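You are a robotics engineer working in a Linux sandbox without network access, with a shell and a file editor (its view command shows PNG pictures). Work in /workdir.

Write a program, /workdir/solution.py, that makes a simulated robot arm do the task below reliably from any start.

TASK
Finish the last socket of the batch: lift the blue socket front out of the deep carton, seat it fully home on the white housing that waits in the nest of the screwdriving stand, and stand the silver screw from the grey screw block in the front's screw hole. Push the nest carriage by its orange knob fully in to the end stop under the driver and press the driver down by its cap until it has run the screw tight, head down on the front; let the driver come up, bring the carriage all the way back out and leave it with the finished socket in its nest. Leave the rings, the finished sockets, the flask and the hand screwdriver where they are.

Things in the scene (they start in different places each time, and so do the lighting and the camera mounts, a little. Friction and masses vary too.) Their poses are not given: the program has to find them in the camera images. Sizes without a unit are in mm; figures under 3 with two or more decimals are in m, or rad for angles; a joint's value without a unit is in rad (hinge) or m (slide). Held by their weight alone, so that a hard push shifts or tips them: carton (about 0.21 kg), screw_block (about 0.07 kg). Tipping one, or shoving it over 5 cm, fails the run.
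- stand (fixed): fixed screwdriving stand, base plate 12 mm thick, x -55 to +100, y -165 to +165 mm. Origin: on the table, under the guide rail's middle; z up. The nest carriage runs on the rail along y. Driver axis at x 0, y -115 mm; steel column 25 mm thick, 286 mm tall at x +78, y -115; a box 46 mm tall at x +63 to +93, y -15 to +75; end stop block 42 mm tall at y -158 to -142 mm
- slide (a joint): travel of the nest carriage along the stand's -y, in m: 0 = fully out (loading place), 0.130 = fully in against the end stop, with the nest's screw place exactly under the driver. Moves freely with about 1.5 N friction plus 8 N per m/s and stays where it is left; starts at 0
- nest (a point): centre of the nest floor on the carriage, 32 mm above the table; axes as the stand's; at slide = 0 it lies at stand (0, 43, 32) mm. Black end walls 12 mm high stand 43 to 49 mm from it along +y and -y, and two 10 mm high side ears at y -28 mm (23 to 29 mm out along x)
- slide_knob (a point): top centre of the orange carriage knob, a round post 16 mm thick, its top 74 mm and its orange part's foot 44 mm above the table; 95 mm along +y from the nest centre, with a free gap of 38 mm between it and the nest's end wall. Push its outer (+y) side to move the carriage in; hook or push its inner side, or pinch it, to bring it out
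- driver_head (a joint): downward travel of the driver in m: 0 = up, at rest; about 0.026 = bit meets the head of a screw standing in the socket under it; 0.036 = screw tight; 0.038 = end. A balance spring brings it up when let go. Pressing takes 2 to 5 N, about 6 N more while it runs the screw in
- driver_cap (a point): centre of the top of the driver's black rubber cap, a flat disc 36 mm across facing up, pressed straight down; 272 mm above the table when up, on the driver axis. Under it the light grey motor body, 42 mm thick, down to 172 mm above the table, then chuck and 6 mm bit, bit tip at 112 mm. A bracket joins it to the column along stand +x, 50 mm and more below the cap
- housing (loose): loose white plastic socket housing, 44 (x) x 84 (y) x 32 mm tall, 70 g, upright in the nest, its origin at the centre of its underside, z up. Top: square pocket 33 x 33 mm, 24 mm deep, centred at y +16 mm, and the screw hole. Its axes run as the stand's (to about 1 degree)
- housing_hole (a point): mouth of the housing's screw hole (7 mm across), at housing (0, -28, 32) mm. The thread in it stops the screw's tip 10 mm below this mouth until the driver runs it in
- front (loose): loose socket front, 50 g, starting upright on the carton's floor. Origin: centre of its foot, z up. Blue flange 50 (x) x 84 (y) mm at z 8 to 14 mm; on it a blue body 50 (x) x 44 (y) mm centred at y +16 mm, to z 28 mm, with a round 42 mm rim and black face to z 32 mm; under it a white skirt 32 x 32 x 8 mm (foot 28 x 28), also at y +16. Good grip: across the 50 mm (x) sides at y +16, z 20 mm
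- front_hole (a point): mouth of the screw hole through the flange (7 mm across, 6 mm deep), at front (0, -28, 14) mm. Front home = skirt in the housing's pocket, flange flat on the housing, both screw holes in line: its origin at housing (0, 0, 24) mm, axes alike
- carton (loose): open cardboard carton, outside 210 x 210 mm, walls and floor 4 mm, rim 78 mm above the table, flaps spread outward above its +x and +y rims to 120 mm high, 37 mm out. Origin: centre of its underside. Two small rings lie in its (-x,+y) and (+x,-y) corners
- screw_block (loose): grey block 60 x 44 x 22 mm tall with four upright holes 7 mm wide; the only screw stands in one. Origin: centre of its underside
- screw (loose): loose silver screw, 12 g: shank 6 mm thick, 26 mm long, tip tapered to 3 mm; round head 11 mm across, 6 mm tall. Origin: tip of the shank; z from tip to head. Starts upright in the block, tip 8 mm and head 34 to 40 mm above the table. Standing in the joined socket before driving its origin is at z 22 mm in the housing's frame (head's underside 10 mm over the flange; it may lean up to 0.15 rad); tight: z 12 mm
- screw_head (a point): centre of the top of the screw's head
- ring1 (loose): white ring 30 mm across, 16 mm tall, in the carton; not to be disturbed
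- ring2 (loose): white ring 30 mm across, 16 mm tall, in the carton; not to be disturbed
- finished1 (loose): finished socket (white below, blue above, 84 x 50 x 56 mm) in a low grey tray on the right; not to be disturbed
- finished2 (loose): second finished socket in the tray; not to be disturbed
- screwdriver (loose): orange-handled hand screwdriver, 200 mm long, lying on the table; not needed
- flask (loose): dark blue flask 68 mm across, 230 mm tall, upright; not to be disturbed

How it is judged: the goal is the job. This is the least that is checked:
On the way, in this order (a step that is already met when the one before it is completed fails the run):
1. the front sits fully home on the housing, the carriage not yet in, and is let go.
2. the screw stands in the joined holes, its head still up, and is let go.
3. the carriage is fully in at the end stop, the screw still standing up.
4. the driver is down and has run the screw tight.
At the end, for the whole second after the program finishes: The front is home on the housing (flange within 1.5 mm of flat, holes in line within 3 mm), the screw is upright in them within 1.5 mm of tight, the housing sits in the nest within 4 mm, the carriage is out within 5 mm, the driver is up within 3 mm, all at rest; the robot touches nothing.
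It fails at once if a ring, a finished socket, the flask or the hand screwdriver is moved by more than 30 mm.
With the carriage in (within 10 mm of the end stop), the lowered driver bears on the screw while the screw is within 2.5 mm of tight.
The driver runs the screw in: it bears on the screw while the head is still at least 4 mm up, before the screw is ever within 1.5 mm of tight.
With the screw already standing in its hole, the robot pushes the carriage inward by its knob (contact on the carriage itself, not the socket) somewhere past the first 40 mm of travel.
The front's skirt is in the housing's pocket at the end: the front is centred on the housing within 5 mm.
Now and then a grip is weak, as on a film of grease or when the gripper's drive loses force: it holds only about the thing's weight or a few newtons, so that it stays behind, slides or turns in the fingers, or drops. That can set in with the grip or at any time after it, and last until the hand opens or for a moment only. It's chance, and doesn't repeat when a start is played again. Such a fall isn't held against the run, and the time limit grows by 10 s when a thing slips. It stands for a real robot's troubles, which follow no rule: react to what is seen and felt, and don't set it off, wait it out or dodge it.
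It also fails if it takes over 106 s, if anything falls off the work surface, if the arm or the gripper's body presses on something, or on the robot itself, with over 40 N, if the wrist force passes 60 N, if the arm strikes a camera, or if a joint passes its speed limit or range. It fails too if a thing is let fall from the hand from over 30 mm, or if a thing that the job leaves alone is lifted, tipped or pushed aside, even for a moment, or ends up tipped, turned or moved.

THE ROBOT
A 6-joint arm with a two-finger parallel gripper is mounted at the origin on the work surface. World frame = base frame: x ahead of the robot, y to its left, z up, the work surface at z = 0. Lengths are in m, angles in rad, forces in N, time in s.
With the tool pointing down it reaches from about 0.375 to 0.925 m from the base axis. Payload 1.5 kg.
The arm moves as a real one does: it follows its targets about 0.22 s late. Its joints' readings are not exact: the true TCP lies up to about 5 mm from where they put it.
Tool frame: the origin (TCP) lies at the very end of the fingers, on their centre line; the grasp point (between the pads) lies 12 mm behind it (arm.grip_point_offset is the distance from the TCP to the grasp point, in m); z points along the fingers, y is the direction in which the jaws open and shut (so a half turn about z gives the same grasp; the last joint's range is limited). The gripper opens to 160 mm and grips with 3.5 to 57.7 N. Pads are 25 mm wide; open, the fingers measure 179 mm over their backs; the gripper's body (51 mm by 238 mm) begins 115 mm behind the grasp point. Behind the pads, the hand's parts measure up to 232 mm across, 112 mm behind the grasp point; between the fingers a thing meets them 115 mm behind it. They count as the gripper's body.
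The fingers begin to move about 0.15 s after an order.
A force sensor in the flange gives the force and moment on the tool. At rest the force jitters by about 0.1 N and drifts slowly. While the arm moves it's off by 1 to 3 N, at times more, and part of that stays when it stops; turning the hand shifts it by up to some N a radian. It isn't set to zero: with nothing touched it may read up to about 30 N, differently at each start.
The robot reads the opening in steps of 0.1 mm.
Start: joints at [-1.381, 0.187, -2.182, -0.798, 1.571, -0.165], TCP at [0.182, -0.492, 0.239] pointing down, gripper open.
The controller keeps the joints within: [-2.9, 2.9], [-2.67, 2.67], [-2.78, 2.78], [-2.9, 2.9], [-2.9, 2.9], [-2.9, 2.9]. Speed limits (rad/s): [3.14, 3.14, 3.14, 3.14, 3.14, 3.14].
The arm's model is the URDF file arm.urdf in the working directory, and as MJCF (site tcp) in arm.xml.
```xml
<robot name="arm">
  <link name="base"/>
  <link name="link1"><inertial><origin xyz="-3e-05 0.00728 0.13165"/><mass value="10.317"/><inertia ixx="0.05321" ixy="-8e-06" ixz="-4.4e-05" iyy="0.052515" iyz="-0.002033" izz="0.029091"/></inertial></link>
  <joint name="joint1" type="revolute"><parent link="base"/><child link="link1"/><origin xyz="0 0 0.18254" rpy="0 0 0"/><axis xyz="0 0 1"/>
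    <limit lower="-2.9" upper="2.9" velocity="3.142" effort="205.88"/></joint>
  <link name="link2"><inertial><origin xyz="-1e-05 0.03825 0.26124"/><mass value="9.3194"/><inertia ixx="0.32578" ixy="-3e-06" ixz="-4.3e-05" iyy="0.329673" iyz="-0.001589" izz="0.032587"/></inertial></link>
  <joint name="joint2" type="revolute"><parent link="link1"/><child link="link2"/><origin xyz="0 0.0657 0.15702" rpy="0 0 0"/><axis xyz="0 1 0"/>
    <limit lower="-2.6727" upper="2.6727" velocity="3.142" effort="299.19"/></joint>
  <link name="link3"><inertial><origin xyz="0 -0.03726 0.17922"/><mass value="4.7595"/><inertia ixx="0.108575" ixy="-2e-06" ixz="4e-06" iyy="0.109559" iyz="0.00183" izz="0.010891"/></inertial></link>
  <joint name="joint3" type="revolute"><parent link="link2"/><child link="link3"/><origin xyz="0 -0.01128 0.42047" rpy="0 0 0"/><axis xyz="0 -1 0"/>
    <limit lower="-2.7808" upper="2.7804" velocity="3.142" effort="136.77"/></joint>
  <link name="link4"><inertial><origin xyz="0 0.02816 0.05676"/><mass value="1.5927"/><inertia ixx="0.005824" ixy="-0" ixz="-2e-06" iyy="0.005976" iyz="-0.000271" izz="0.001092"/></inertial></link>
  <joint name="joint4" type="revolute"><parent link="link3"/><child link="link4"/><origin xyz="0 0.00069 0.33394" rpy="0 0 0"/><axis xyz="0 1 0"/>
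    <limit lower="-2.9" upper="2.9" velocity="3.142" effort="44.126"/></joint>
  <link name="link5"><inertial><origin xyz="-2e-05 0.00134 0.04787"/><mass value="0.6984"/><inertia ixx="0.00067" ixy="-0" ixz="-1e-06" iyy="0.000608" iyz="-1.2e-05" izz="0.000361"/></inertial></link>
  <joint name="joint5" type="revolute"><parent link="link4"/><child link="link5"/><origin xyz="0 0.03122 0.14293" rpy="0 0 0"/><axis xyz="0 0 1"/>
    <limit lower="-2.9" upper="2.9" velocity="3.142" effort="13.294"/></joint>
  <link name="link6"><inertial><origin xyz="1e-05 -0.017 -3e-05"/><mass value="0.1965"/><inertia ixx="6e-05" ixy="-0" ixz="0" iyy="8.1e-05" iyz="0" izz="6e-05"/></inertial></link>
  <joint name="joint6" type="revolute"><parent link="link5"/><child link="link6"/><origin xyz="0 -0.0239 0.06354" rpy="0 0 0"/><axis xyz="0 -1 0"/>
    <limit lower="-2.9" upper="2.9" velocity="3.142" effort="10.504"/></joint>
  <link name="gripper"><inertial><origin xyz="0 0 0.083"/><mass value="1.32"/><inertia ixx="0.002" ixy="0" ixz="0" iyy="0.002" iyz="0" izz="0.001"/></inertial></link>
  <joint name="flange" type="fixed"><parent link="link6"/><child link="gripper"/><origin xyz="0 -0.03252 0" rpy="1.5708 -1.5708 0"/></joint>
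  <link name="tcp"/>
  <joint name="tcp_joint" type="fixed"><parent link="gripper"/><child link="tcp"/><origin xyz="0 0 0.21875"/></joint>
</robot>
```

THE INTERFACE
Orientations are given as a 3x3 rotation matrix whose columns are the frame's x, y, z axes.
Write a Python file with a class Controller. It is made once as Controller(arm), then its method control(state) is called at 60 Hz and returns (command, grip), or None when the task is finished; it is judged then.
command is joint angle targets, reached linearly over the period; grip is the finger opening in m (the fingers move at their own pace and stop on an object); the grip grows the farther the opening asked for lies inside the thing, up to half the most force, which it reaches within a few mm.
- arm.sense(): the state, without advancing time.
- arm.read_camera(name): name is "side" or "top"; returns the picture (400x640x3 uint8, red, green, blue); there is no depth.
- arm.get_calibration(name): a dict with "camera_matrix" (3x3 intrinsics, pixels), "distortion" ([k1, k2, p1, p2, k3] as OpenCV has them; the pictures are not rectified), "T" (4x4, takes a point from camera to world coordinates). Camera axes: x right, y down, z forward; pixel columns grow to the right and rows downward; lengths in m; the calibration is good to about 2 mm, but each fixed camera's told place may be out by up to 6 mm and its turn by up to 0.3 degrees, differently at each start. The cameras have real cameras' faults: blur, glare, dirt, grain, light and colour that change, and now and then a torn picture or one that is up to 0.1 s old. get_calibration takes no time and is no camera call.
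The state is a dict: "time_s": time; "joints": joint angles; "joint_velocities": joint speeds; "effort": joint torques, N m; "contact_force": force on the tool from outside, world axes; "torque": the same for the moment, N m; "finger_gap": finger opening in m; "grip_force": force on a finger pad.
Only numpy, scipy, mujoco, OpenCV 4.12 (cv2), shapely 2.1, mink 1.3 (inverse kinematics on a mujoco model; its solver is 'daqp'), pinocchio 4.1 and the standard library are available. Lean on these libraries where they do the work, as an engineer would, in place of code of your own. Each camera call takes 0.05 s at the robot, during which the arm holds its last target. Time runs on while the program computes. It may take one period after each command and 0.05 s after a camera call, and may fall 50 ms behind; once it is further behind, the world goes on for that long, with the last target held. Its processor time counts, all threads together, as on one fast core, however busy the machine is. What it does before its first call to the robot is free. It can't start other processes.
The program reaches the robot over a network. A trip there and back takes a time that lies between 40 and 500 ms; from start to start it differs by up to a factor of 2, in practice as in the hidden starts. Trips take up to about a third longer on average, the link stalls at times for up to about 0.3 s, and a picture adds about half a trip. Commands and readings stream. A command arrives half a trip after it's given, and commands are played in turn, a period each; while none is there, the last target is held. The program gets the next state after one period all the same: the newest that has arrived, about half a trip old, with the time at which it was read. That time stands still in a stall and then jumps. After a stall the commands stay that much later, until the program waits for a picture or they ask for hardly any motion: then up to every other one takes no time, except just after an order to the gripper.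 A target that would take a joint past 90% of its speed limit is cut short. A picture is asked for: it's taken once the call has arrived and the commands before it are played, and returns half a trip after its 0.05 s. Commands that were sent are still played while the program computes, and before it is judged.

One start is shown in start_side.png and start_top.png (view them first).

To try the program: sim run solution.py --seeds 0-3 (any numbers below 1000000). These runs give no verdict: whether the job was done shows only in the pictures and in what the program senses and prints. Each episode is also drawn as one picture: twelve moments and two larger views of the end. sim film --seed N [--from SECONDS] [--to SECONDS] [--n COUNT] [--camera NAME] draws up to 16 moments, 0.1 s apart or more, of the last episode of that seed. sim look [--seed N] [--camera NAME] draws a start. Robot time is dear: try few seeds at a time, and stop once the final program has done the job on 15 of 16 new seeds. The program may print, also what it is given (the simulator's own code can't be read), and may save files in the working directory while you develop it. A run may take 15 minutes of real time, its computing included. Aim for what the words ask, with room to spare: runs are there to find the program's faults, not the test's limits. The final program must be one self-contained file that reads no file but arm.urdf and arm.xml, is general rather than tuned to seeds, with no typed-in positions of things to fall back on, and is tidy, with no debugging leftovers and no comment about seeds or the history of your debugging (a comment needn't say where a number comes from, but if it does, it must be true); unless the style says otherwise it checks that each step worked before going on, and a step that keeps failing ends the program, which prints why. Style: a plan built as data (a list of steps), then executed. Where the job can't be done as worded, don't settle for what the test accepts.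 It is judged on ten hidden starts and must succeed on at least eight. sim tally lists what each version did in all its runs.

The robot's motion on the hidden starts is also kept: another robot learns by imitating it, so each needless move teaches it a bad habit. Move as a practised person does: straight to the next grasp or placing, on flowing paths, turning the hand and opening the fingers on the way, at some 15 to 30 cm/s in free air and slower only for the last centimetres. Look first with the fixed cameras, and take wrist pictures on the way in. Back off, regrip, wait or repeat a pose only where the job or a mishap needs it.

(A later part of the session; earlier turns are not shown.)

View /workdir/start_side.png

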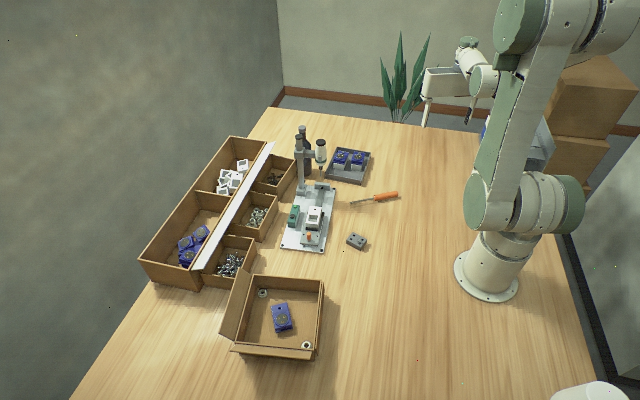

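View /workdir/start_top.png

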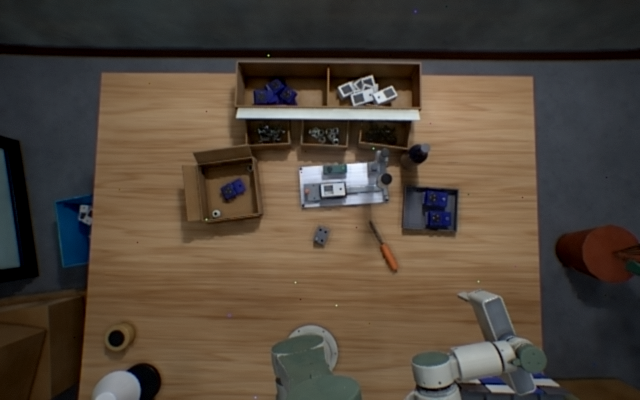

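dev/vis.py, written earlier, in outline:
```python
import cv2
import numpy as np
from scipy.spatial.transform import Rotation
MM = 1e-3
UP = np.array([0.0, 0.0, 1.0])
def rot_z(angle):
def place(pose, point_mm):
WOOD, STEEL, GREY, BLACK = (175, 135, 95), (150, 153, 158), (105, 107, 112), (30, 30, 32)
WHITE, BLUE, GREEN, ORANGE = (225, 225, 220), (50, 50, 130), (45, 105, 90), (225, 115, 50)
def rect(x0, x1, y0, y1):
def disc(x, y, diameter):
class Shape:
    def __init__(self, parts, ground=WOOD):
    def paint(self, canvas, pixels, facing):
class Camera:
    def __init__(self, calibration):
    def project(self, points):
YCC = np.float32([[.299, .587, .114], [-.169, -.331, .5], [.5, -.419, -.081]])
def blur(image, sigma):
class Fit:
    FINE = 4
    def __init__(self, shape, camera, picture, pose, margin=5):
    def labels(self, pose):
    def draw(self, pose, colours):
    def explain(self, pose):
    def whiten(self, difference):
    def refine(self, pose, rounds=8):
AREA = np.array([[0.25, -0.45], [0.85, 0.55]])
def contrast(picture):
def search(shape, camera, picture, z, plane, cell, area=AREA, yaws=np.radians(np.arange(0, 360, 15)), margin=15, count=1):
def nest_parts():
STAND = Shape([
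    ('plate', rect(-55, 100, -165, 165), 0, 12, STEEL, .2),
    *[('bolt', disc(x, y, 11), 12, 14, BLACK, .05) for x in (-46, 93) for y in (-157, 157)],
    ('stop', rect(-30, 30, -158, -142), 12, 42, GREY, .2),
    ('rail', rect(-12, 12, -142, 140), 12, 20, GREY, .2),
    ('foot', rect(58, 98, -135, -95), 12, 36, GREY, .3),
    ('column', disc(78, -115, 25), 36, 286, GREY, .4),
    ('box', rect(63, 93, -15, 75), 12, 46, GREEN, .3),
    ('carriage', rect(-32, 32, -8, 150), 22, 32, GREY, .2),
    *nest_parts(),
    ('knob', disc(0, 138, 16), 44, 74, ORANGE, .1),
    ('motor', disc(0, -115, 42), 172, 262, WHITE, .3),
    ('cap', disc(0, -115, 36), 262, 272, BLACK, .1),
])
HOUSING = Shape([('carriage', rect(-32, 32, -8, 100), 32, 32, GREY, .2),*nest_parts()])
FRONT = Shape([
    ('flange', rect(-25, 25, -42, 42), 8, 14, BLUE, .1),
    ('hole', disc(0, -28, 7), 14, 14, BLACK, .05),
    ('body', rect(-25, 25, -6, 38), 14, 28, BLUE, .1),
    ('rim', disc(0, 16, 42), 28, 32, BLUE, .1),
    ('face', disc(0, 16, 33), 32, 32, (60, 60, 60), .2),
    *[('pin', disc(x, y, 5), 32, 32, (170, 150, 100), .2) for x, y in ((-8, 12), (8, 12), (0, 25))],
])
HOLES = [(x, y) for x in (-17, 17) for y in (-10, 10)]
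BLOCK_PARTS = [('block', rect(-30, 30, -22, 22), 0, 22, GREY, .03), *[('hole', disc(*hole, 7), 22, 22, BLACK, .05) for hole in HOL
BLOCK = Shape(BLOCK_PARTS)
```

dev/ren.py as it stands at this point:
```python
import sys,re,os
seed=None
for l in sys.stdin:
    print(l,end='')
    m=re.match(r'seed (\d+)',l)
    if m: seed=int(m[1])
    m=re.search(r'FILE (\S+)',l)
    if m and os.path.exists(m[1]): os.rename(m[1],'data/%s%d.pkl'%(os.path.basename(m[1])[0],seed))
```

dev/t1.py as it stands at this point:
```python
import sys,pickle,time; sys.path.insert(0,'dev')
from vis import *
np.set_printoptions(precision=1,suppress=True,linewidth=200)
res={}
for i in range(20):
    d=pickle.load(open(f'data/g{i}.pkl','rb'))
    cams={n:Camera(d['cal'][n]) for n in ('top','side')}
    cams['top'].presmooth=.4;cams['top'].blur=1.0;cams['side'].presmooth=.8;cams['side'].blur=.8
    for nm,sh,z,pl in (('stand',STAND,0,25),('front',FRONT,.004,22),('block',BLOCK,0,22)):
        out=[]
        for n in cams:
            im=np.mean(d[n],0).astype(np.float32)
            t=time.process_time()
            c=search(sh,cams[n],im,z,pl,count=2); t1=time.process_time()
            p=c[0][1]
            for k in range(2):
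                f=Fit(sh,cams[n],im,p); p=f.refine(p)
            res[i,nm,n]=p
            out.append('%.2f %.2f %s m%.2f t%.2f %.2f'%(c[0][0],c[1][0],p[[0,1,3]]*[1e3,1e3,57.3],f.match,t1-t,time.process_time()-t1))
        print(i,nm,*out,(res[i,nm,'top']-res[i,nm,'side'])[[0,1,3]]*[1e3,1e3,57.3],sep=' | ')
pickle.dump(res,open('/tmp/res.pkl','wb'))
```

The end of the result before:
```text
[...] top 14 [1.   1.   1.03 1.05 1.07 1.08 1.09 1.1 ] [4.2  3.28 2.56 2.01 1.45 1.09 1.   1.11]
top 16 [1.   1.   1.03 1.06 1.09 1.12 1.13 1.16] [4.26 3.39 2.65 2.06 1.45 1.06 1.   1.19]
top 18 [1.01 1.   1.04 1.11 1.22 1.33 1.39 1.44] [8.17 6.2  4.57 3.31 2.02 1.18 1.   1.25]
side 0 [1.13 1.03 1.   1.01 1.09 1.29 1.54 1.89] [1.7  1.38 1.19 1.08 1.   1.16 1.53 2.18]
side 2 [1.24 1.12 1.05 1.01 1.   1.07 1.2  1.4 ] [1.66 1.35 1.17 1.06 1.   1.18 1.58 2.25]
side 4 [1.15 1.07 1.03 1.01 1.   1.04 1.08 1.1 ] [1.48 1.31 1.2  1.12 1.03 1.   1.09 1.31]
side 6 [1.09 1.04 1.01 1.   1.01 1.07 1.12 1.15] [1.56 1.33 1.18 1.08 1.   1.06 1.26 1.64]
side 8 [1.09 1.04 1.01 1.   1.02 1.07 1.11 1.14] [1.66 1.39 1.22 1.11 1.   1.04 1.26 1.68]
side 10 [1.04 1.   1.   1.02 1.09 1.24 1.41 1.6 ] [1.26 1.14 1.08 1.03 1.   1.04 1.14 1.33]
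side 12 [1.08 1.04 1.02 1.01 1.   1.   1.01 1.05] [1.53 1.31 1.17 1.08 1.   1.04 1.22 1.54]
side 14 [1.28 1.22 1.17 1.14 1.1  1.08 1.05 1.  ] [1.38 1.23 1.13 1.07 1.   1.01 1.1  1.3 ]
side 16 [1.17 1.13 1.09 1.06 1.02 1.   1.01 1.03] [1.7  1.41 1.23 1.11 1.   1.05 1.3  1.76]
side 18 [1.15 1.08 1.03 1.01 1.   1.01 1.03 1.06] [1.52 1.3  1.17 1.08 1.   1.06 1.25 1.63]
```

```bash
cd /workdir; sed -i 's/=.4,1.1,2./=.5,.85,2.3/; s/=.7,.7,1\./=.7,.8,1.05/' dev/vis.py; cat > dev/t1.py <<'E'
import sys,pickle,time; sys.path.insert(0,'dev')
from vis import *
import vis
for a in sys.argv[1:]:
    k,v=a.split('='); vis.P[k]=float(v)
np.set_printoptions(precision=1,suppress=True,linewidth=200)
res={};R=[];Y=[]
for i in range(20):
    d=pickle.load(open(f'data/g{i}.pkl','rb'))
    cams=cameras(d['cal']); ims={n:np.mean(d[n][:2],0).astype(np.float32) for n in cams}; out=[]
    t=time.process_time();ts=0
    for nm,sh,z,pl,cell in (('stand',STAND,0,25,.01),('front',FRONT,.004,22,.007),('block',BLOCK,0,22,.006)):
        for n in cams:
            t0=time.process_time()
            if n=='top':
                c=search(sh,cams[n],ims[n],z,pl,cell,count=2,yaws=np.radians(np.arange(0,180 if nm=='block' else 360,15)))
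                out.append('%.2f/%.2f'%(c[0][0],c[1][0]))
            else:
                p=res[i,nm,'top']; r=.25 if nm=='stand' else .09
                c=search(sh,cams[n],ims[n],z,pl,.004,area=np.array([p[:2]-r,p[:2]+r]),yaws=[p[3]])
            ts+=time.process_time()-t0
            p=c[0][1]
            f=Fit(sh,cams[n],ims[n],p); p=f.refine(p)
            res[i,nm,n]=p
            out.append('m%.2f'%f.match)
    costs=[]
    for n in cams:
        p=res[i,'block',n];f=Fit(BLOCKS[0],cams[n],ims[n],p);cc=[]
        for b in BLOCKS: f.shape=b; cc.append(f.explain(p))
        costs.append(np.array(cc)-min(cc))
    k=np.argmin(sum(costs)); res[i,'k']=k
    for n in cams:
        p=res[i,'block',n];res[i,'block',n]=p=Fit(BLOCKS[k],cams[n],ims[n],p).refine(p)
        res[i,'screw',n]=np.r_[place(p,(*HOLES[k],0)),p[3]]
        p=res[i,'stand',n];res[i,'hs',n]=p=Fit(HOUSING,cams[n],ims[n],p).refine(p)
        res[i,'hole',n]=np.r_[place(p,(0,15,0)),p[3]]
        p=res[i,'stand',n];res[i,'shole',n]=np.r_[place(p,(0,15,0)),p[3]]
    df=lambda nm:(res[i,nm,'top']-res[i,nm,'side'])[[0,1,3]]*[1e3,1e3,57.3]
    R.append(np.r_[df('screw')-df('shole'),df('front')-df('shole'),df('hole')-df('shole'),df('shole')[2],*[(res[i,'hole',n]-res[i,'shole',n])[[0,1,3]]*[1e3,1e3,57.3] for n in cams]])
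    if len(sys.argv)==1: print(i,*out,k,np.sort(costs[0])[1].round(),np.sort(costs[1])[1].round(),np.argmin(costs,1),R[-1],'t %.2f %.2f'%(ts,time.process_time()-t))
np.set_printoptions(precision=2)
print(sys.argv[1:],np.mean(R,0),np.std(R,0),sep='\n')
pickle.dump(res,open('/tmp/res.pkl','wb'))
E
export OMP_NUM_THREADS=1 OPENBLAS_NUM_THREADS=1; python dev/t1.py
```

```text
0 0.83/0.71 m0.75 m0.68 0.90/0.73 m0.83 m0.99 0.90/0.80 m0.67 m0.97 0 8.0 6.0 [0 1] [-3.4  3.7 -7.6  0.2  3.5  0.3 -0.6 -0.6  0.4  0.2  0.7  0.2  0.3  1.2  0.8 -0.2] t 0.97 1.95
1 0.87/0.75 m0.69 m0.63 0.92/0.77 m0.94 m0.95 0.93/0.82 m0.74 m0.92 2 7.0 6.0 [2 2] [-1.   2.4 -0.3 -0.9  2.5  0.9  0.2 -0.1  0.6 -0.3 -0.3  0.4 -0.  -0.5  0.5 -0.7] t 1.00 1.71
2 0.84/0.75 m0.80 m0.62 0.89/0.73 m0.89 m0.97 0.89/0.82 m0.65 m0.96 1 3.0 6.0 [1 1] [-1.4  2.8 -0.7 -0.5  4.5 -0.1 -1.4  2.   0.4 -0.2  0.4  0.  -0.2  1.8 -2.  -0.5] t 1.12 2.10
3 0.88/0.74 m0.67 m0.62 0.90/0.72 m0.85 m0.88 0.91/0.80 m0.57 m0.78 1 12.0 7.0 [1 1] [-0.6  1.7 -0.3 -1.7  0.5 -0.4 -0.7  1.4  1.4 -0.7 -0.6 -0.2  0.6  0.1 -1.6 -0.7] t 1.01 1.79
4 0.81/0.69 m0.73 m0.56 0.91/0.74 m0.91 m0.88 0.92/0.82 m0.76 m0.85 1 5.0 3.0 [1 0] [-2.1  2.7  0.2  0.5  2.2  0.1 -1.2  0.6 -0.2 -0.4 -0.3  0.1 -0.9  0.8 -0.5 -0.7] t 1.06 1.90
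5 0.87/0.75 m0.78 m0.61 0.90/0.75 m0.95 m0.98 0.91/0.79 m0.64 m0.96 1 8.0 8.0 [1 1] [-0.7  2.7 -2.2  0.6  1.5 -0.2  0.1 -0.3  1.  -0.3  0.2  0.1 -0.1  0.1  0.4 -1.2] t 1.24 2.18
6 0.85/0.73 m0.75 m0.57 0.91/0.72 m0.92 m0.90 0.91/0.80 m0.73 m0.89 2 15.0 8.0 [2 2] [-0.1 -0.4 -1.1 -2.4 -0.8 -0.5  0.  -0.3 -0.5  0.3  0.4  0.1 -0.6  0.4  0.5 -0.1] t 1.27 2.15
7 0.83/0.73 m0.66 m0.57 0.91/0.73 m0.91 m0.89 0.92/0.81 m0.62 m0.85 1 19.0 6.0 [1 1] [ 0.9  2.  -1.2  0.4  1.1 -1.1  0.3 -0.  -0.4  0.2  1.   0.2  0.5  0.8  0.2  0.9] t 1.26 2.26
8 0.88/0.75 m0.76 m0.61 0.90/0.71 m0.87 m0.89 0.93/0.81 m0.73 m0.87 1 4.0 1.0 [1 3] [ 0.6  1.  -0.2  0.3 -0.2 -0.2  0.   0.8  0.4 -0.5 -0.2 -0.1 -0.4 -0.2 -0.9 -0.8] t 1.21 1.87
9 0.86/0.70 m0.70 m0.62 0.89/0.73 m0.95 m0.99 0.91/0.82 m0.61 m0.94 1 8.0 6.0 [1 1] [ 0.1  4.8 -0.9  1.9  5.   1.5  2.1  0.2  0.7 -0.8  2.1  0.5  0.1  0.   0.3 -0.7] t 1.31 2.12
10 0.84/0.71 m0.71 m0.66 0.93/0.75 m0.95 m0.94 0.94/0.81 m0.68 m0.91 1 8.0 4.0 [1 1] [-1.4  4.2 -0.5  0.3  3.8  0.6 -0.1  0.2  0.7 -0.1  0.6 -0.2 -0.2  0.7 -0.5 -0.9] t 1.12 1.91
11 0.78/0.76 m0.70 m0.55 0.92/0.70 m0.97 m0.94 0.83/0.82 m0.73 m0.93 1 2.0 12.0 [0 1] [-2.4 -5.2  5.7  1.   1.   0.5  1.4  0.7  0.7 -1.   1.8  0.  -0.2  0.4 -0.7 -1. ] t 1.21 2.09
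12 0.84/0.75 m0.74 m0.86 0.90/0.72 m0.79 m0.87 0.91/0.81 m0.57 m0.80 1 10.0 17.0 [1 1] [ 2.3  1.8 -1.8  3.3  1.3 -0.5 -1.4  1.2 -1.4 -0.6 -0.3  0.5 -0.6  1.1 -0.7  0.8] t 1.23 2.09
13 0.87/0.75 m0.74 m0.65 0.89/0.73 m0.92 m0.99 0.91/0.82 m0.67 m0.96 1 14.0 6.0 [1 1] [ 0.8  4.3 -4.1  0.3  1.9  0.6 -0.1  0.1 -0.2  0.1  0.5 -0.5 -1.2  0.6 -0.6 -1. ] t 1.28 2.20
14 0.82/0.69 m0.60 m0.54 0.92/0.75 m0.88 m0.80 0.94/0.83 m0.57 m0.82 1 12.0 10.0 [1 1] [ 0.2  0.1  0.6  0.6  0.9  0.9  0.6  0.9 -0.6 -0.9  1.1  0.   0.9  0.6 -0.9  1.5] t 1.21 2.01
15 0.80/0.67 m0.73 m0.84 0.92/0.75 m0.93 m0.87 0.92/0.81 m0.58 m0.77 1 27.0 16.0 [1 1] [-0.9 -0.1 -1.1 -1.2  1.5 -0.5 -0.7  0.8 -0.9  0.4  0.1  0.1  0.2  0.8 -0.7  1.1] t 1.19 2.05
16 0.87/0.75 m0.69 m0.69 0.91/0.72 m0.90 m0.89 0.91/0.81 m0.58 m0.83 1 14.0 7.0 [1 1] [ 0.5 -0.1  0.4  0.4 -0.5  0.9 -0.5  1.1 -0.5 -0.3  1.2  0.3  0.   1.7 -0.8  0.5] t 1.27 2.15
17 0.90/0.74 m0.78 m0.69 0.90/0.72 m0.92 m0.98 0.93/0.81 m0.72 m0.97 2 9.0 5.0 [2 2] [-0.1  0.6  0.1 -0.1 -1.5 -1.3 -0.8 -0.4  0.2  0.4 -0.  -0.   0.2  0.8  0.4 -0. ] t 1.22 2.04
18 0.82/0.73 m0.74 m0.59 0.91/0.78 m0.91 m0.92 0.92/0.83 m0.69 m0.77 1 15.0 4.0 [1 1] [-2.5  0.7  1.2 -1.8  2.2 -1.  -2.3  1.2  0.3  1.   0.   0.2 -0.2  2.3 -1.1 -0.6] t 1.27 2.29
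19 0.83/0.74 m0.77 m0.77 0.90/0.74 m0.87 m0.88 0.91/0.82 m0.71 m0.81 1 9.0 5.0 [1 1] [-0.4  1.  -2.3 -1.2 -0.4 -0.5  0.3  0.6  0.7 -0.1  0.7  0.7  0.3  0.4  0.1 -0.4] t 1.32 2.35
[]
[-0.58  1.53 -0.81  0.    1.49 -0.   -0.25  0.52  0.15 -0.18  0.45  0.13 -0.08  0.7  -0.39 -0.23]
[1.33 2.16 2.4  1.27 1.73 0.75 0.96 0.68 0.69 0.49 0.71 0.28 0.5  0.68 0.75 0.77]
```

```bash
cd /workdir; cat > dev/t5.py <<'E'
import sys,pickle,time; sys.path.insert(0,'dev')
from vis import *
import vis
np.set_printoptions(precision=2,suppress=True,linewidth=200)
res=pickle.load(open('/tmp/res.pkl','rb'))
D=[pickle.load(open(f'data/g{i}.pkl','rb')) for i in range(20)]
def holes(cam,pic,p):
    g=np.log(pic@YCC[0]+20); dark=blur(g,1.8)-blur(g,.7)
    d=np.arange(-6,6.1,1)*MM
    off=np.stack(np.meshgrid(d,d,[0]),-1).reshape(-1,1,3)
    yaws=p[3]+np.radians(np.arange(-10,10.1,2))
    pts=np.array([place(np.r_[p[:3],y],[(*h,22) for h in HOLES])+off for y in yaws])
    v=cv2.remap(dark,np.float32(cam.project(pts.reshape(-1,4,3))),None,cv2.INTER_CUBIC)
    sc=v.sum(1,keepdims=True)-1.5*v
    j,k=np.unravel_index(sc.argmax(),sc.shape)
    return np.r_[p[:3]+off[j%len(off),0],yaws[j//len(off)]],k,v[j],sc.max(0)
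H={}
for i in range(20):
    c=cameras(D[i]['cal']); 
    for n in c:
        H[i,n]=h=holes(c[n],np.float32(np.mean(D[i][n][:2],0)),res[i,'block',n]); print(i,n,h[1:],(h[0]-res[i,'block',n])*[1e3,1e3,0,57],end=' ')
    print()
for ct,cs,rb in ((2,2,9),(1,2,9),(.5,2,9),(.2,2,9),(.2,1,9),(.2,.5,9),(.2,1,3),(.2,1,30)):
    R=[]
    for i in range(20):
        c=cameras(D[i]['cal']);o={};vis.P['robust']=rb
        for n in c:
            vis.P['chroma']=ct if n=='top' else cs
            im=np.float32(np.mean(D[i][n][:2],0));k=H[i,'top'][1]
            p=H[i,n][0] if n=='top' else res[i,'block',n]
            p=Fit(BLOCKS[k],c[n],im,p).refine(p)
            h=res[i,'stand',n];h=Fit(HOUSING,c[n],im,h).refine(h)
            f=res[i,'front',n];f=Fit(FRONT,c[n],im,f).refine(f)
            o[n]=np.r_[(place(p,(*HOLES[k],0))-place(h,(0,15,0)))[:2]*1e3,p[3]*57.3,h[3]*57.3,f[3]*57.3,(f-h)[:2]*1e3,(h-res[i,'stand',n])[:2]*1e3]
        R.append(o['top']-o['side'])
    print(ct,cs,rb,np.mean(R,0),np.std(R,0))
E
python dev/t5.py
```

```text
0 top (np.int64(1), array([ 0.31, -0.09,  0.15,  0.18], dtype=float32), array([0.33, 0.69, 0.33, 0.28], dtype=float32)) [-1.    1.    0.    5.97] 0 side (np.int64(2), array([0.25, 0.36, 0.23, 0.37], dtype=float32), array([0.85, 0.67, 0.86, 0.67], dtype=float32)) [ 0.   -1.    0.    1.99] 
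1 top (np.int64(2), array([ 0.3 ,  0.28, -0.03,  0.3 ], dtype=float32), array([0.44, 0.44, 0.9 , 0.55], dtype=float32)) [0. 0. 0. 0.] 1 side (np.int64(0), array([0.24, 0.36, 0.35, 0.36], dtype=float32), array([0.94, 0.79, 0.9 , 0.83], dtype=float32)) [ 0.   -1.    0.   -1.99] 
2 top (np.int64(1), array([ 0.35, -0.05,  0.34,  0.46], dtype=float32), array([0.76, 1.17, 0.61, 0.43], dtype=float32)) [0. 1. 0. 0.] 2 side (np.int64(0), array([0.22, 0.37, 0.29, 0.32], dtype=float32), array([0.88, 0.68, 0.77, 0.74], dtype=float32)) [ 1.   -1.    0.    3.98] 
3 top (np.int64(1), array([ 0.32, -0.09,  0.35,  0.36], dtype=float32), array([0.67, 1.08, 0.43, 0.46], dtype=float32)) [0. 0. 0. 0.] 3 side (np.int64(0), array([0.06, 0.16, 0.35, 0.27], dtype=float32), array([0.74, 0.66, 0.36, 0.5 ], dtype=float32)) [ 0.    0.    0.   -1.99] 
4 top (np.int64(1), array([ 0.34, -0.15,  0.24,  0.34], dtype=float32), array([0.48, 0.99, 0.43, 0.36], dtype=float32)) [0. 0. 0. 0.] 4 side (np.int64(1), array([0.43, 0.2 , 0.49, 0.36], dtype=float32), array([0.88, 1.18, 0.79, 0.94], dtype=float32)) [0. 0. 0. 0.] 
5 top (np.int64(1), array([ 0.26, -0.08,  0.26,  0.3 ], dtype=float32), array([0.52, 0.85, 0.35, 0.33], dtype=float32)) [0.   0.   0.   1.99] 5 side (np.int64(3), array([0.25, 0.53, 0.42, 0.21], dtype=float32), array([1.03, 0.62, 0.78, 1.09], dtype=float32)) [ 0.   -2.    0.    1.99] 
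6 top (np.int64(2), array([ 0.33,  0.28, -0.11,  0.28], dtype=float32), array([0.34, 0.38, 0.95, 0.64], dtype=float32)) [-1.   -1.    0.    1.99] 6 side (np.int64(2), array([0.33, 0.3 , 0.26, 0.32], dtype=float32), array([0.77, 0.82, 0.83, 0.76], dtype=float32)) [ 0.   -1.    0.   -1.99] 
7 top (np.int64(1), array([ 0.34, -0.15,  0.38,  0.36], dtype=float32), array([0.7 , 1.15, 0.36, 0.41], dtype=float32)) [0. 0. 0. 0.] 7 side (np.int64(1), array([0.38, 0.31, 0.45, 0.44], dtype=float32), array([1.02, 1.12, 0.92, 0.93], dtype=float32)) [ 0. -1.  0.  0.] 
8 top (np.int64(1), array([0.47, 0.06, 0.39, 0.37], dtype=float32), array([0.73, 1.19, 0.72, 0.76], dtype=float32)) [-1.  0.  0.  0.] 8 side (np.int64(1), array([0.21, 0.16, 0.5 , 0.27], dtype=float32), array([0.84, 0.9 , 0.47, 0.82], dtype=float32)) [ 0.   -1.    0.    1.99] 
9 top (np.int64(1), array([ 0.3 , -0.14,  0.25,  0.28], dtype=float32), array([0.51, 0.91, 0.33, 0.37], dtype=float32)) [-1.    0.    0.    1.99] 9 side (np.int64(3), array([0.21, 0.34, 0.44, 0.17], dtype=float32), array([0.9 , 0.66, 0.68, 0.9 ], dtype=float32)) [ 1.   -2.    0.   -1.99] 
10 top (np.int64(1), array([ 0.35, -0.06,  0.3 ,  0.27], dtype=float32), array([0.55, 0.95, 0.42, 0.5 ], dtype=float32)) [0. 0. 0. 0.] 10 side (np.int64(0), array([0.15, 0.23, 0.33, 0.26], dtype=float32), array([0.74, 0.63, 0.5 , 0.59], dtype=float32)) [-1. -1.  0.  0.] 
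11 top (np.int64(1), array([ 0.11, -0.1 ,  0.13,  0.15], dtype=float32), array([0.27, 0.44, 0.18, 0.18], dtype=float32)) [ 2.    5.    0.   -5.97] 11 side (np.int64(1), array([0.33, 0.08, 0.34, 0.31], dtype=float32), array([0.73, 0.95, 0.55, 0.61], dtype=float32)) [ 0.   -1.    0.    1.99] 
12 top (np.int64(1), array([ 0.33, -0.12,  0.3 ,  0.32], dtype=float32), array([0.54, 1.01, 0.38, 0.4 ], dtype=float32)) [-1.  0.  0.  0.] 12 side (np.int64(0), array([0.26, 0.45, 0.75, 0.6 ], dtype=float32), array([1.67, 1.65, 1.25, 1.55], dtype=float32)) [-1.    0.    0.   -3.98] 
13 top (np.int64(1), array([ 0.25, -0.25,  0.24,  0.31], dtype=float32), array([0.47, 0.93, 0.4 , 0.32], dtype=float32)) [-1.    0.    0.    1.99] 13 side (np.int64(0), array([0.22, 0.26, 0.29, 0.29], dtype=float32), array([0.73, 0.69, 0.64, 0.66], dtype=float32)) [0. 0. 0. 0.] 
14 top (np.int64(1), array([ 0.27, -0.09,  0.34,  0.27], dtype=float32), array([0.48, 0.93, 0.29, 0.39], dtype=float32)) [0. 0. 0. 0.] 14 side (np.int64(0), array([0.22, 0.27, 0.44, 0.46], dtype=float32), array([1.07, 0.99, 0.78, 0.73], dtype=float32)) [ 0.   -1.    0.    1.99] 
15 top (np.int64(1), array([ 0.36, -0.31,  0.38,  0.31], dtype=float32), array([0.52, 1.21, 0.18, 0.34], dtype=float32)) [0. 0. 0. 0.] 15 side (np.int64(1), array([0.36, 0.3 , 0.66, 0.49], dtype=float32), array([1.34, 1.36, 0.86, 1.12], dtype=float32)) [ 0.   -1.    0.    1.99] 
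16 top (np.int64(1), array([ 0.3 , -0.09,  0.38,  0.28], dtype=float32), array([0.55, 1.01, 0.33, 0.49], dtype=float32)) [-1.  1.  0.  0.] 16 side (np.int64(0), array([0.18, 0.52, 0.57, 0.6 ], dtype=float32), array([1.6 , 1.16, 1.12, 0.99], dtype=float32)) [ 0.   -1.    0.    1.99] 
17 top (np.int64(2), array([ 0.34,  0.31, -0.07,  0.35], dtype=float32), array([0.49, 0.47, 1.04, 0.65], dtype=float32)) [0. 1. 0. 0.] 17 side (np.int64(1), array([0.43, 0.04, 0.35, 0.18], dtype=float32), array([0.84, 0.94, 0.74, 0.9 ], dtype=float32)) [-2.   -3.    0.   -7.96] 
18 top (np.int64(1), array([ 0.25, -0.15,  0.28,  0.15], dtype=float32), array([0.4 , 0.76, 0.17, 0.34], dtype=float32)) [ 0.    1.    0.   -1.99] 18 side (np.int64(0), array([0.07, 0.12, 0.34, 0.26], dtype=float32), array([0.68, 0.64, 0.31, 0.44], dtype=float32)) [ 0. -1.  0.  0.] 
19 top (np.int64(1), array([ 0.36, -0.11,  0.33,  0.28], dtype=float32), array([0.6 , 1.02, 0.36, 0.46], dtype=float32)) [0. 0. 0. 0.] 19 side (np.int64(1), array([0.56, 0.46, 0.51, 0.57], dtype=float32), array([1.38, 1.41, 1.33, 1.26], dtype=float32)) [ 0.   -1.    0.    1.99] 
2 2 9 [-0.15  1.08 -0.95 -0.03 -0.22  0.23  1.05 -0.21  0.52] [1.37 2.2  1.5  0.78 0.58 1.48 1.84 1.03 0.68]
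1 2 9 [-0.2   1.49 -1.17 -0.11 -0.22  0.36  0.94 -0.33  0.51] [1.05 1.73 1.34 0.73 0.62 1.4  1.79 1.03 0.71]
0.5 2 9 [-0.24  1.77 -1.26 -0.13 -0.08  0.35  0.61 -0.33  0.52] [1.12 1.57 1.15 0.73 1.33 1.56 1.87 1.01 0.71]
0.2 2 9 [-0.37  1.7  -1.1  -0.13 -0.09  0.65  0.45 -0.36  0.53] [1.14 1.66 1.4  0.78 1.66 2.27 2.17 1.05 0.72]
0.2 1 9 [-0.25  1.68 -1.12 -0.21 -0.03  0.63  0.41 -0.35  0.49] [1.15 1.68 1.47 0.8  1.64 2.21 2.15 1.03 0.71]
0.2 0.5 9 [-0.14  1.64 -1.1  -0.31  0.07  0.67  0.2  -0.39  0.49] [1.27 1.72 1.49 0.85 1.63 2.16 2.13 1.09 0.78]
0.2 1 3 [-0.16  1.48 -0.98 -0.25 -0.19  0.69  0.42 -0.44  0.56] [1.21 1.98 1.41 0.71 1.33 2.12 2.13 1.   0.68]
0.2 1 30 [-0.32  2.09 -1.56 -0.11 -0.17  0.44  0.52 -0.17  0.36] [1.1  1.77 1.45 0.76 1.55 2.6  2.27 0.96 0.78]
```

```bash
cd /workdir; cat > dev/motion.py <<'E'
import mujoco
DT = 1 / 60


class Kinematics:
    def __init__(self):
        self.model = mujoco.MjModel.from_xml_path('arm.xml')
        self.data = mujoco.MjData(self.model)

    def forward(self, joints):
        self.data.qpos[:] = joints
        mujoco.mj_kinematics(self.model, self.data)
        return self.data.site_xpos[0].copy(), self.data.site_xmat[0].reshape(3, 3).copy()

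    def inverse(self, position, rotation, joints):
        J = np.zeros((6, 6))
        for _ in range(20):
            p, R = self.forward(joints)
            error = np.r_[position - p, Rotation.from_matrix(rotation @ R.T).as_rotvec()]
            if np.abs(error).max() < 1e-6:
                break
            mujoco.mj_comPos(self.model, self.data)
            mujoco.mj_jacSite(self.model, self.data, J[:3], J[3:], 0)
            joints = joints + np.linalg.solve(J.T @ J + 1e-6 * np.eye(6), J.T @ error)
        return joints
E
python - <<'E'
import sys; sys.path.insert(0,'dev')
from vis import *
exec(open('dev/motion.py').read())
np.set_printoptions(precision=3,suppress=True)
k=Kinematics(); q=np.array([-1.381, 0.187, -2.182, -0.798, 1.571, -0.165]); print(k.forward(q))
for s in (1,-1):
  R=np.array([[0,s,0],[s,0,0],[0,0,-1.]])
  for p in ([.45,-.2,.3],[.57,.3,.02],[.6,0,.08],[.44,0,.03],[.6,-.2,.3]):
    q=k.inverse(np.array(p),R,q); print(s,p,q,k.data.xpos[3:].round(3).tolist())
E
```

```text
(array([ 0.182, -0.492,  0.238]), array([[ 0.347, -0.938,  0.   ],
       [-0.938, -0.347,  0.   ],
       [-0.   , -0.   , -1.   ]]))
1 [0.45, -0.2, 0.3] [-0.594  0.001 -2.157 -0.587  1.571 -2.165] [[0.031, 0.045, 0.76], [0.261, -0.11, 0.575], [0.397, -0.164, 0.575], [0.45, -0.2, 0.551], [0.45, -0.2, 0.519]]
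1 [0.57, 0.3, 0.02] [ 0.35   0.871 -1.934 -1.234  1.571 -1.221] [[0.283, 0.161, 0.61], [0.387, 0.2, 0.295], [0.51, 0.278, 0.295], [0.57, 0.3, 0.271], [0.57, 0.3, 0.239]]
1 [0.6, 0, 0.08] [-0.144  0.682 -2.085 -1.196  1.571 -1.715] [[0.27, 0.016, 0.666], [0.391, -0.001, 0.355], [0.537, 0.009, 0.355], [0.6, -0.0, 0.331], [0.6, -0.0, 0.299]]
1 [0.44, 0, 0.03] [-0.197  0.81  -2.572 -1.811  1.571 -1.768] [[0.309, -0.006, 0.629], [0.231, 0.01, 0.305], [0.378, 0.012, 0.305], [0.44, 0.0, 0.281], [0.44, 0.0, 0.249]]
1 [0.6, -0.2, 0.3] [-0.459  0.313 -1.773 -0.515  1.571 -2.029] [[0.14, -0.009, 0.74], [0.401, -0.137, 0.575], [0.543, -0.172, 0.575], [0.6, -0.2, 0.551], [0.6, -0.2, 0.519]]
-1 [0.45, -0.2, 0.3] [-0.594  0.001 -2.157 -0.587  1.571 -5.307] [[0.031, 0.045, 0.76], [0.261, -0.11, 0.575], [0.397, -0.164, 0.575], [0.45, -0.2, 0.551], [0.45, -0.2, 0.519]]
-1 [0.57, 0.3, 0.02] [ 0.35   0.871 -1.934 -1.234  1.571 -4.362] [[0.283, 0.161, 0.61], [0.387, 0.2, 0.295], [0.51, 0.278, 0.295], [0.57, 0.3, 0.271], [0.57, 0.3, 0.239]]
-1 [0.6, 0, 0.08] [-0.144  0.682 -2.085 -1.196  1.571 -4.857] [[0.27, 0.016, 0.666], [0.391, -0.001, 0.355], [0.537, 0.009, 0.355], [0.6, -0.0, 0.331], [0.6, -0.0, 0.299]]
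-1 [0.44, 0, 0.03] [-0.197  0.81  -2.572 -1.811  1.571 -4.91 ] [[0.309, -0.006, 0.63], [0.231, 0.01, 0.305], [0.378, 0.012, 0.305], [0.44, 0.0, 0.281], [0.44, 0.0, 0.249]]
-1 [0.6, -0.2, 0.3] [-0.459  0.313 -1.773 -0.515  1.571 -5.171] [[0.14, -0.009, 0.74], [0.401, -0.137, 0.575], [0.543, -0.172, 0.575], [0.6, -0.2, 0.551], [0.6, -0.2, 0.519]]
```

```bash
cd /workdir; cat > dev/probe_body.py <<'E'
import pickle,time,os
DOWN=np.array([[0,-1,0],[-1,0,0],[0,0,-1.]])
class Controller:
    def __init__(s,arm):
        s.k=Kinematics(); s.arm=arm; s.log=[]; s.pics=[]; s.g=s.run(); s.tag=''
    def control(s,st):
        s.st=st
        try: next(s.g)
        except StopIteration:
            f='data/p%d_%d.pkl'%(time.time()*1000,os.getpid()); pickle.dump(dict(log=s.log,pics=s.pics,cal=s.cal,res=s.res),open(f,'wb')); print('FILE',f); return None
        s.q=s.k.inverse(s.p[:3],rot_z(s.p[3])@DOWN,s.q)
        s.log.append((s.tag,st,s.p.copy(),s.q.copy(),s.grip)); return s.q,s.grip
    def go(s,p,T,lin=False,until=None):
        a=s.p.copy()
        for i in range(1,int(T*60)+1):
            u=i/int(T*60)
            if not lin: u=u**3*(10-15*u+6*u*u)
            s.p=a+(np.array(p)-a)*u; yield
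            if until and until(): return
    def wait(s,T): yield from s.go(s.p,T)
    def pic(s,tag):
        o={n:s.arm.read_camera(n) for n in ('top','side')}; s.pics.append((tag,o,s.arm.sense())); return o
    def run(s):
        s.cal={n:s.arm.get_calibration(n) for n in ('top','side')}; cams=cameras(s.cal)
        s.q=s.st['joints'].copy(); p,R=s.k.forward(s.q); s.p=np.r_[p,np.arctan2(-R[1,1],-R[0,1])]; s.grip=.16
        ims={n:np.float32(a) for n,a in s.pic('start').items()}; s.res=res={}
        t0=time.process_time(); ta=s.arm.sense()['time_s']
        for nm,sh,z,pl,cell in (('stand',STAND,0,25,.01),('front',FRONT,.004,22,.007)):
            p=search(sh,cams['top'],ims['top'],z,pl,cell)[0][1]
            res[nm,'top']=p=Fit(sh,cams['top'],ims['top'],p).refine(p); r=.25 if nm=='stand' else .09
            p=search(sh,cams['side'],ims['side'],z,pl,.004,area=np.array([p[:2]-r,p[:2]+r]),yaws=[p[3]])[0][1]
            res[nm,'side']=Fit(sh,cams['side'],ims['side'],p).refine(p)
            for n in cams: res[nm,n][3]=(res[nm,n][3]+np.pi)%(2*np.pi)-np.pi
            res[nm]=(res[nm,'top']+res[nm,'side'])/2
        print(res,'cpu',time.process_time()-t0,s.arm.sense()['time_s']-ta)
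        F,S=res['front'],res['stand']
        at=lambda P,pt:np.r_[place(P,pt),P[3]]
        s.tag='free'; s.grip=.085
        yield from s.go([.42,0,.25,0],2); yield from s.go(at(F,(0,16,150)),1.5); yield from s.go(at(F,(0,16,10)),1.2)
        yield from s.wait(.6); s.pic('pre'); s.tag='close'; s.grip=.04; yield from s.wait(1.2); s.pic('grasp')
        s.tag='lift'; yield from s.go(at(F,(0,16,150)),1); yield from s.go(at(S,(0,59,150)),1.5); yield from s.go(at(S,(0,59,64+10+10)),1)
        yield from s.wait(.6); s.pic('hover'); s.pic('hover')
        s.tag='down'; yield from s.wait(.3); f0=s.st['contact_force']
        yield from s.go(at(S,(0,59,56+10-6)),5,True,lambda:np.linalg.norm(s.st['contact_force']-f0)>12)
        s.tag='hold'; yield from s.wait(1.); s.pic('down')
        yield from s.go(s.p+[0,0,.002,0],.3); s.tag='open'; s.grip=.075; yield from s.wait(1); yield from s.go(at(S,(0,59,150)),.7); s.grip=0
        yield from s.go(at(S,(0,59,320)),1);yield from s.go(at(S,(0,-115,320)),1); yield from s.go(at(S,(0,-115,280)),.7); yield from s.wait(.6); s.pic('cap')
        s.tag='cap'; f0=s.st['contact_force']
        yield from s.go(at(S,(0,-115,245)),1.5,True,lambda:np.linalg.norm(s.st['contact_force']-f0)>12)
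        yield from s.go(at(S,(0,-115,225)),4,True,lambda:np.linalg.norm(s.st['contact_force']-f0)>12)
        yield from s.wait(1.); s.pic('capdown'); yield from s.go(at(S,(0,-115,300)),1); yield from s.wait(.5)
E
cat dev/vis.py dev/motion.py dev/probe_body.py > dev/probe.py; sim run dev/probe.py --seeds 0-1 | python dev/ren.py
```

```text
seed 0: ran (36.32 s, 0.58 s of it while the program computed)
  peaks (forces smoothed over 0.04 s; joint_speed as a share of its limit): {'wrist_N': 44.29, 'joint_speed': 0.48}
  printed:
    {('stand', 'top'): array([ 0.61011252, -0.10873259,  0.        , -0.14602117]), ('stand', 'side'): array([ 0.6003523 , -0.10310259,  0.        , -0.1497565 ]), 'stand': array([ 0.60523241, -0.10591759,  0.        , -0.14788884]), ('front', 'top'): array([ 0.5882304 ,  0.28861396,  0.004     , -0.43167274]), ('front', 'side'): array([ 0.57842228,  0.29065258,  0.004     , -0.43903889]), 'front': array([ 0.58332634,  0.28963327,  0.004     , -0.43535582])} cpu 2.064948558 0.5750000000000001
    FILE data/p1799216254861_7297.pkl
seed 1: ran (35.31 s, 0.57 s of it while the program computed)
  peaks (forces smoothed over 0.04 s; joint_speed as a share of its limit): {'wrist_N': 34.03, 'joint_speed': 0.49}
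  printed:
    {('stand', 'top'): array([ 0.59566856, -0.06366858,  0.        ,  0.13585454]), ('stand', 'side'): array([ 0.59799685, -0.07060214,  0.        ,  0.14119356]), 'stand': array([ 0.5968327 , -0.06713536,  0.        ,  0.13852405]), ('front', 'top'): array([ 0.56503094,  0.28860668,  0.004     , -0.02198059]), ('front', 'side'): array([ 0.56817344,  0.27920141,  0.004     , -0.03082668]), 'front': array([ 0.56660219,  0.28390405,  0.004     , -0.02640364])} cpu 1.810001339 0.5333
    FILE data/p1799216250407_7300.pkl
seed 0 drawn, picture: /workdir/pics/film_24_0.png
seed 1 drawn, picture: /workdir/pics/film_24_1.png
2 run
```

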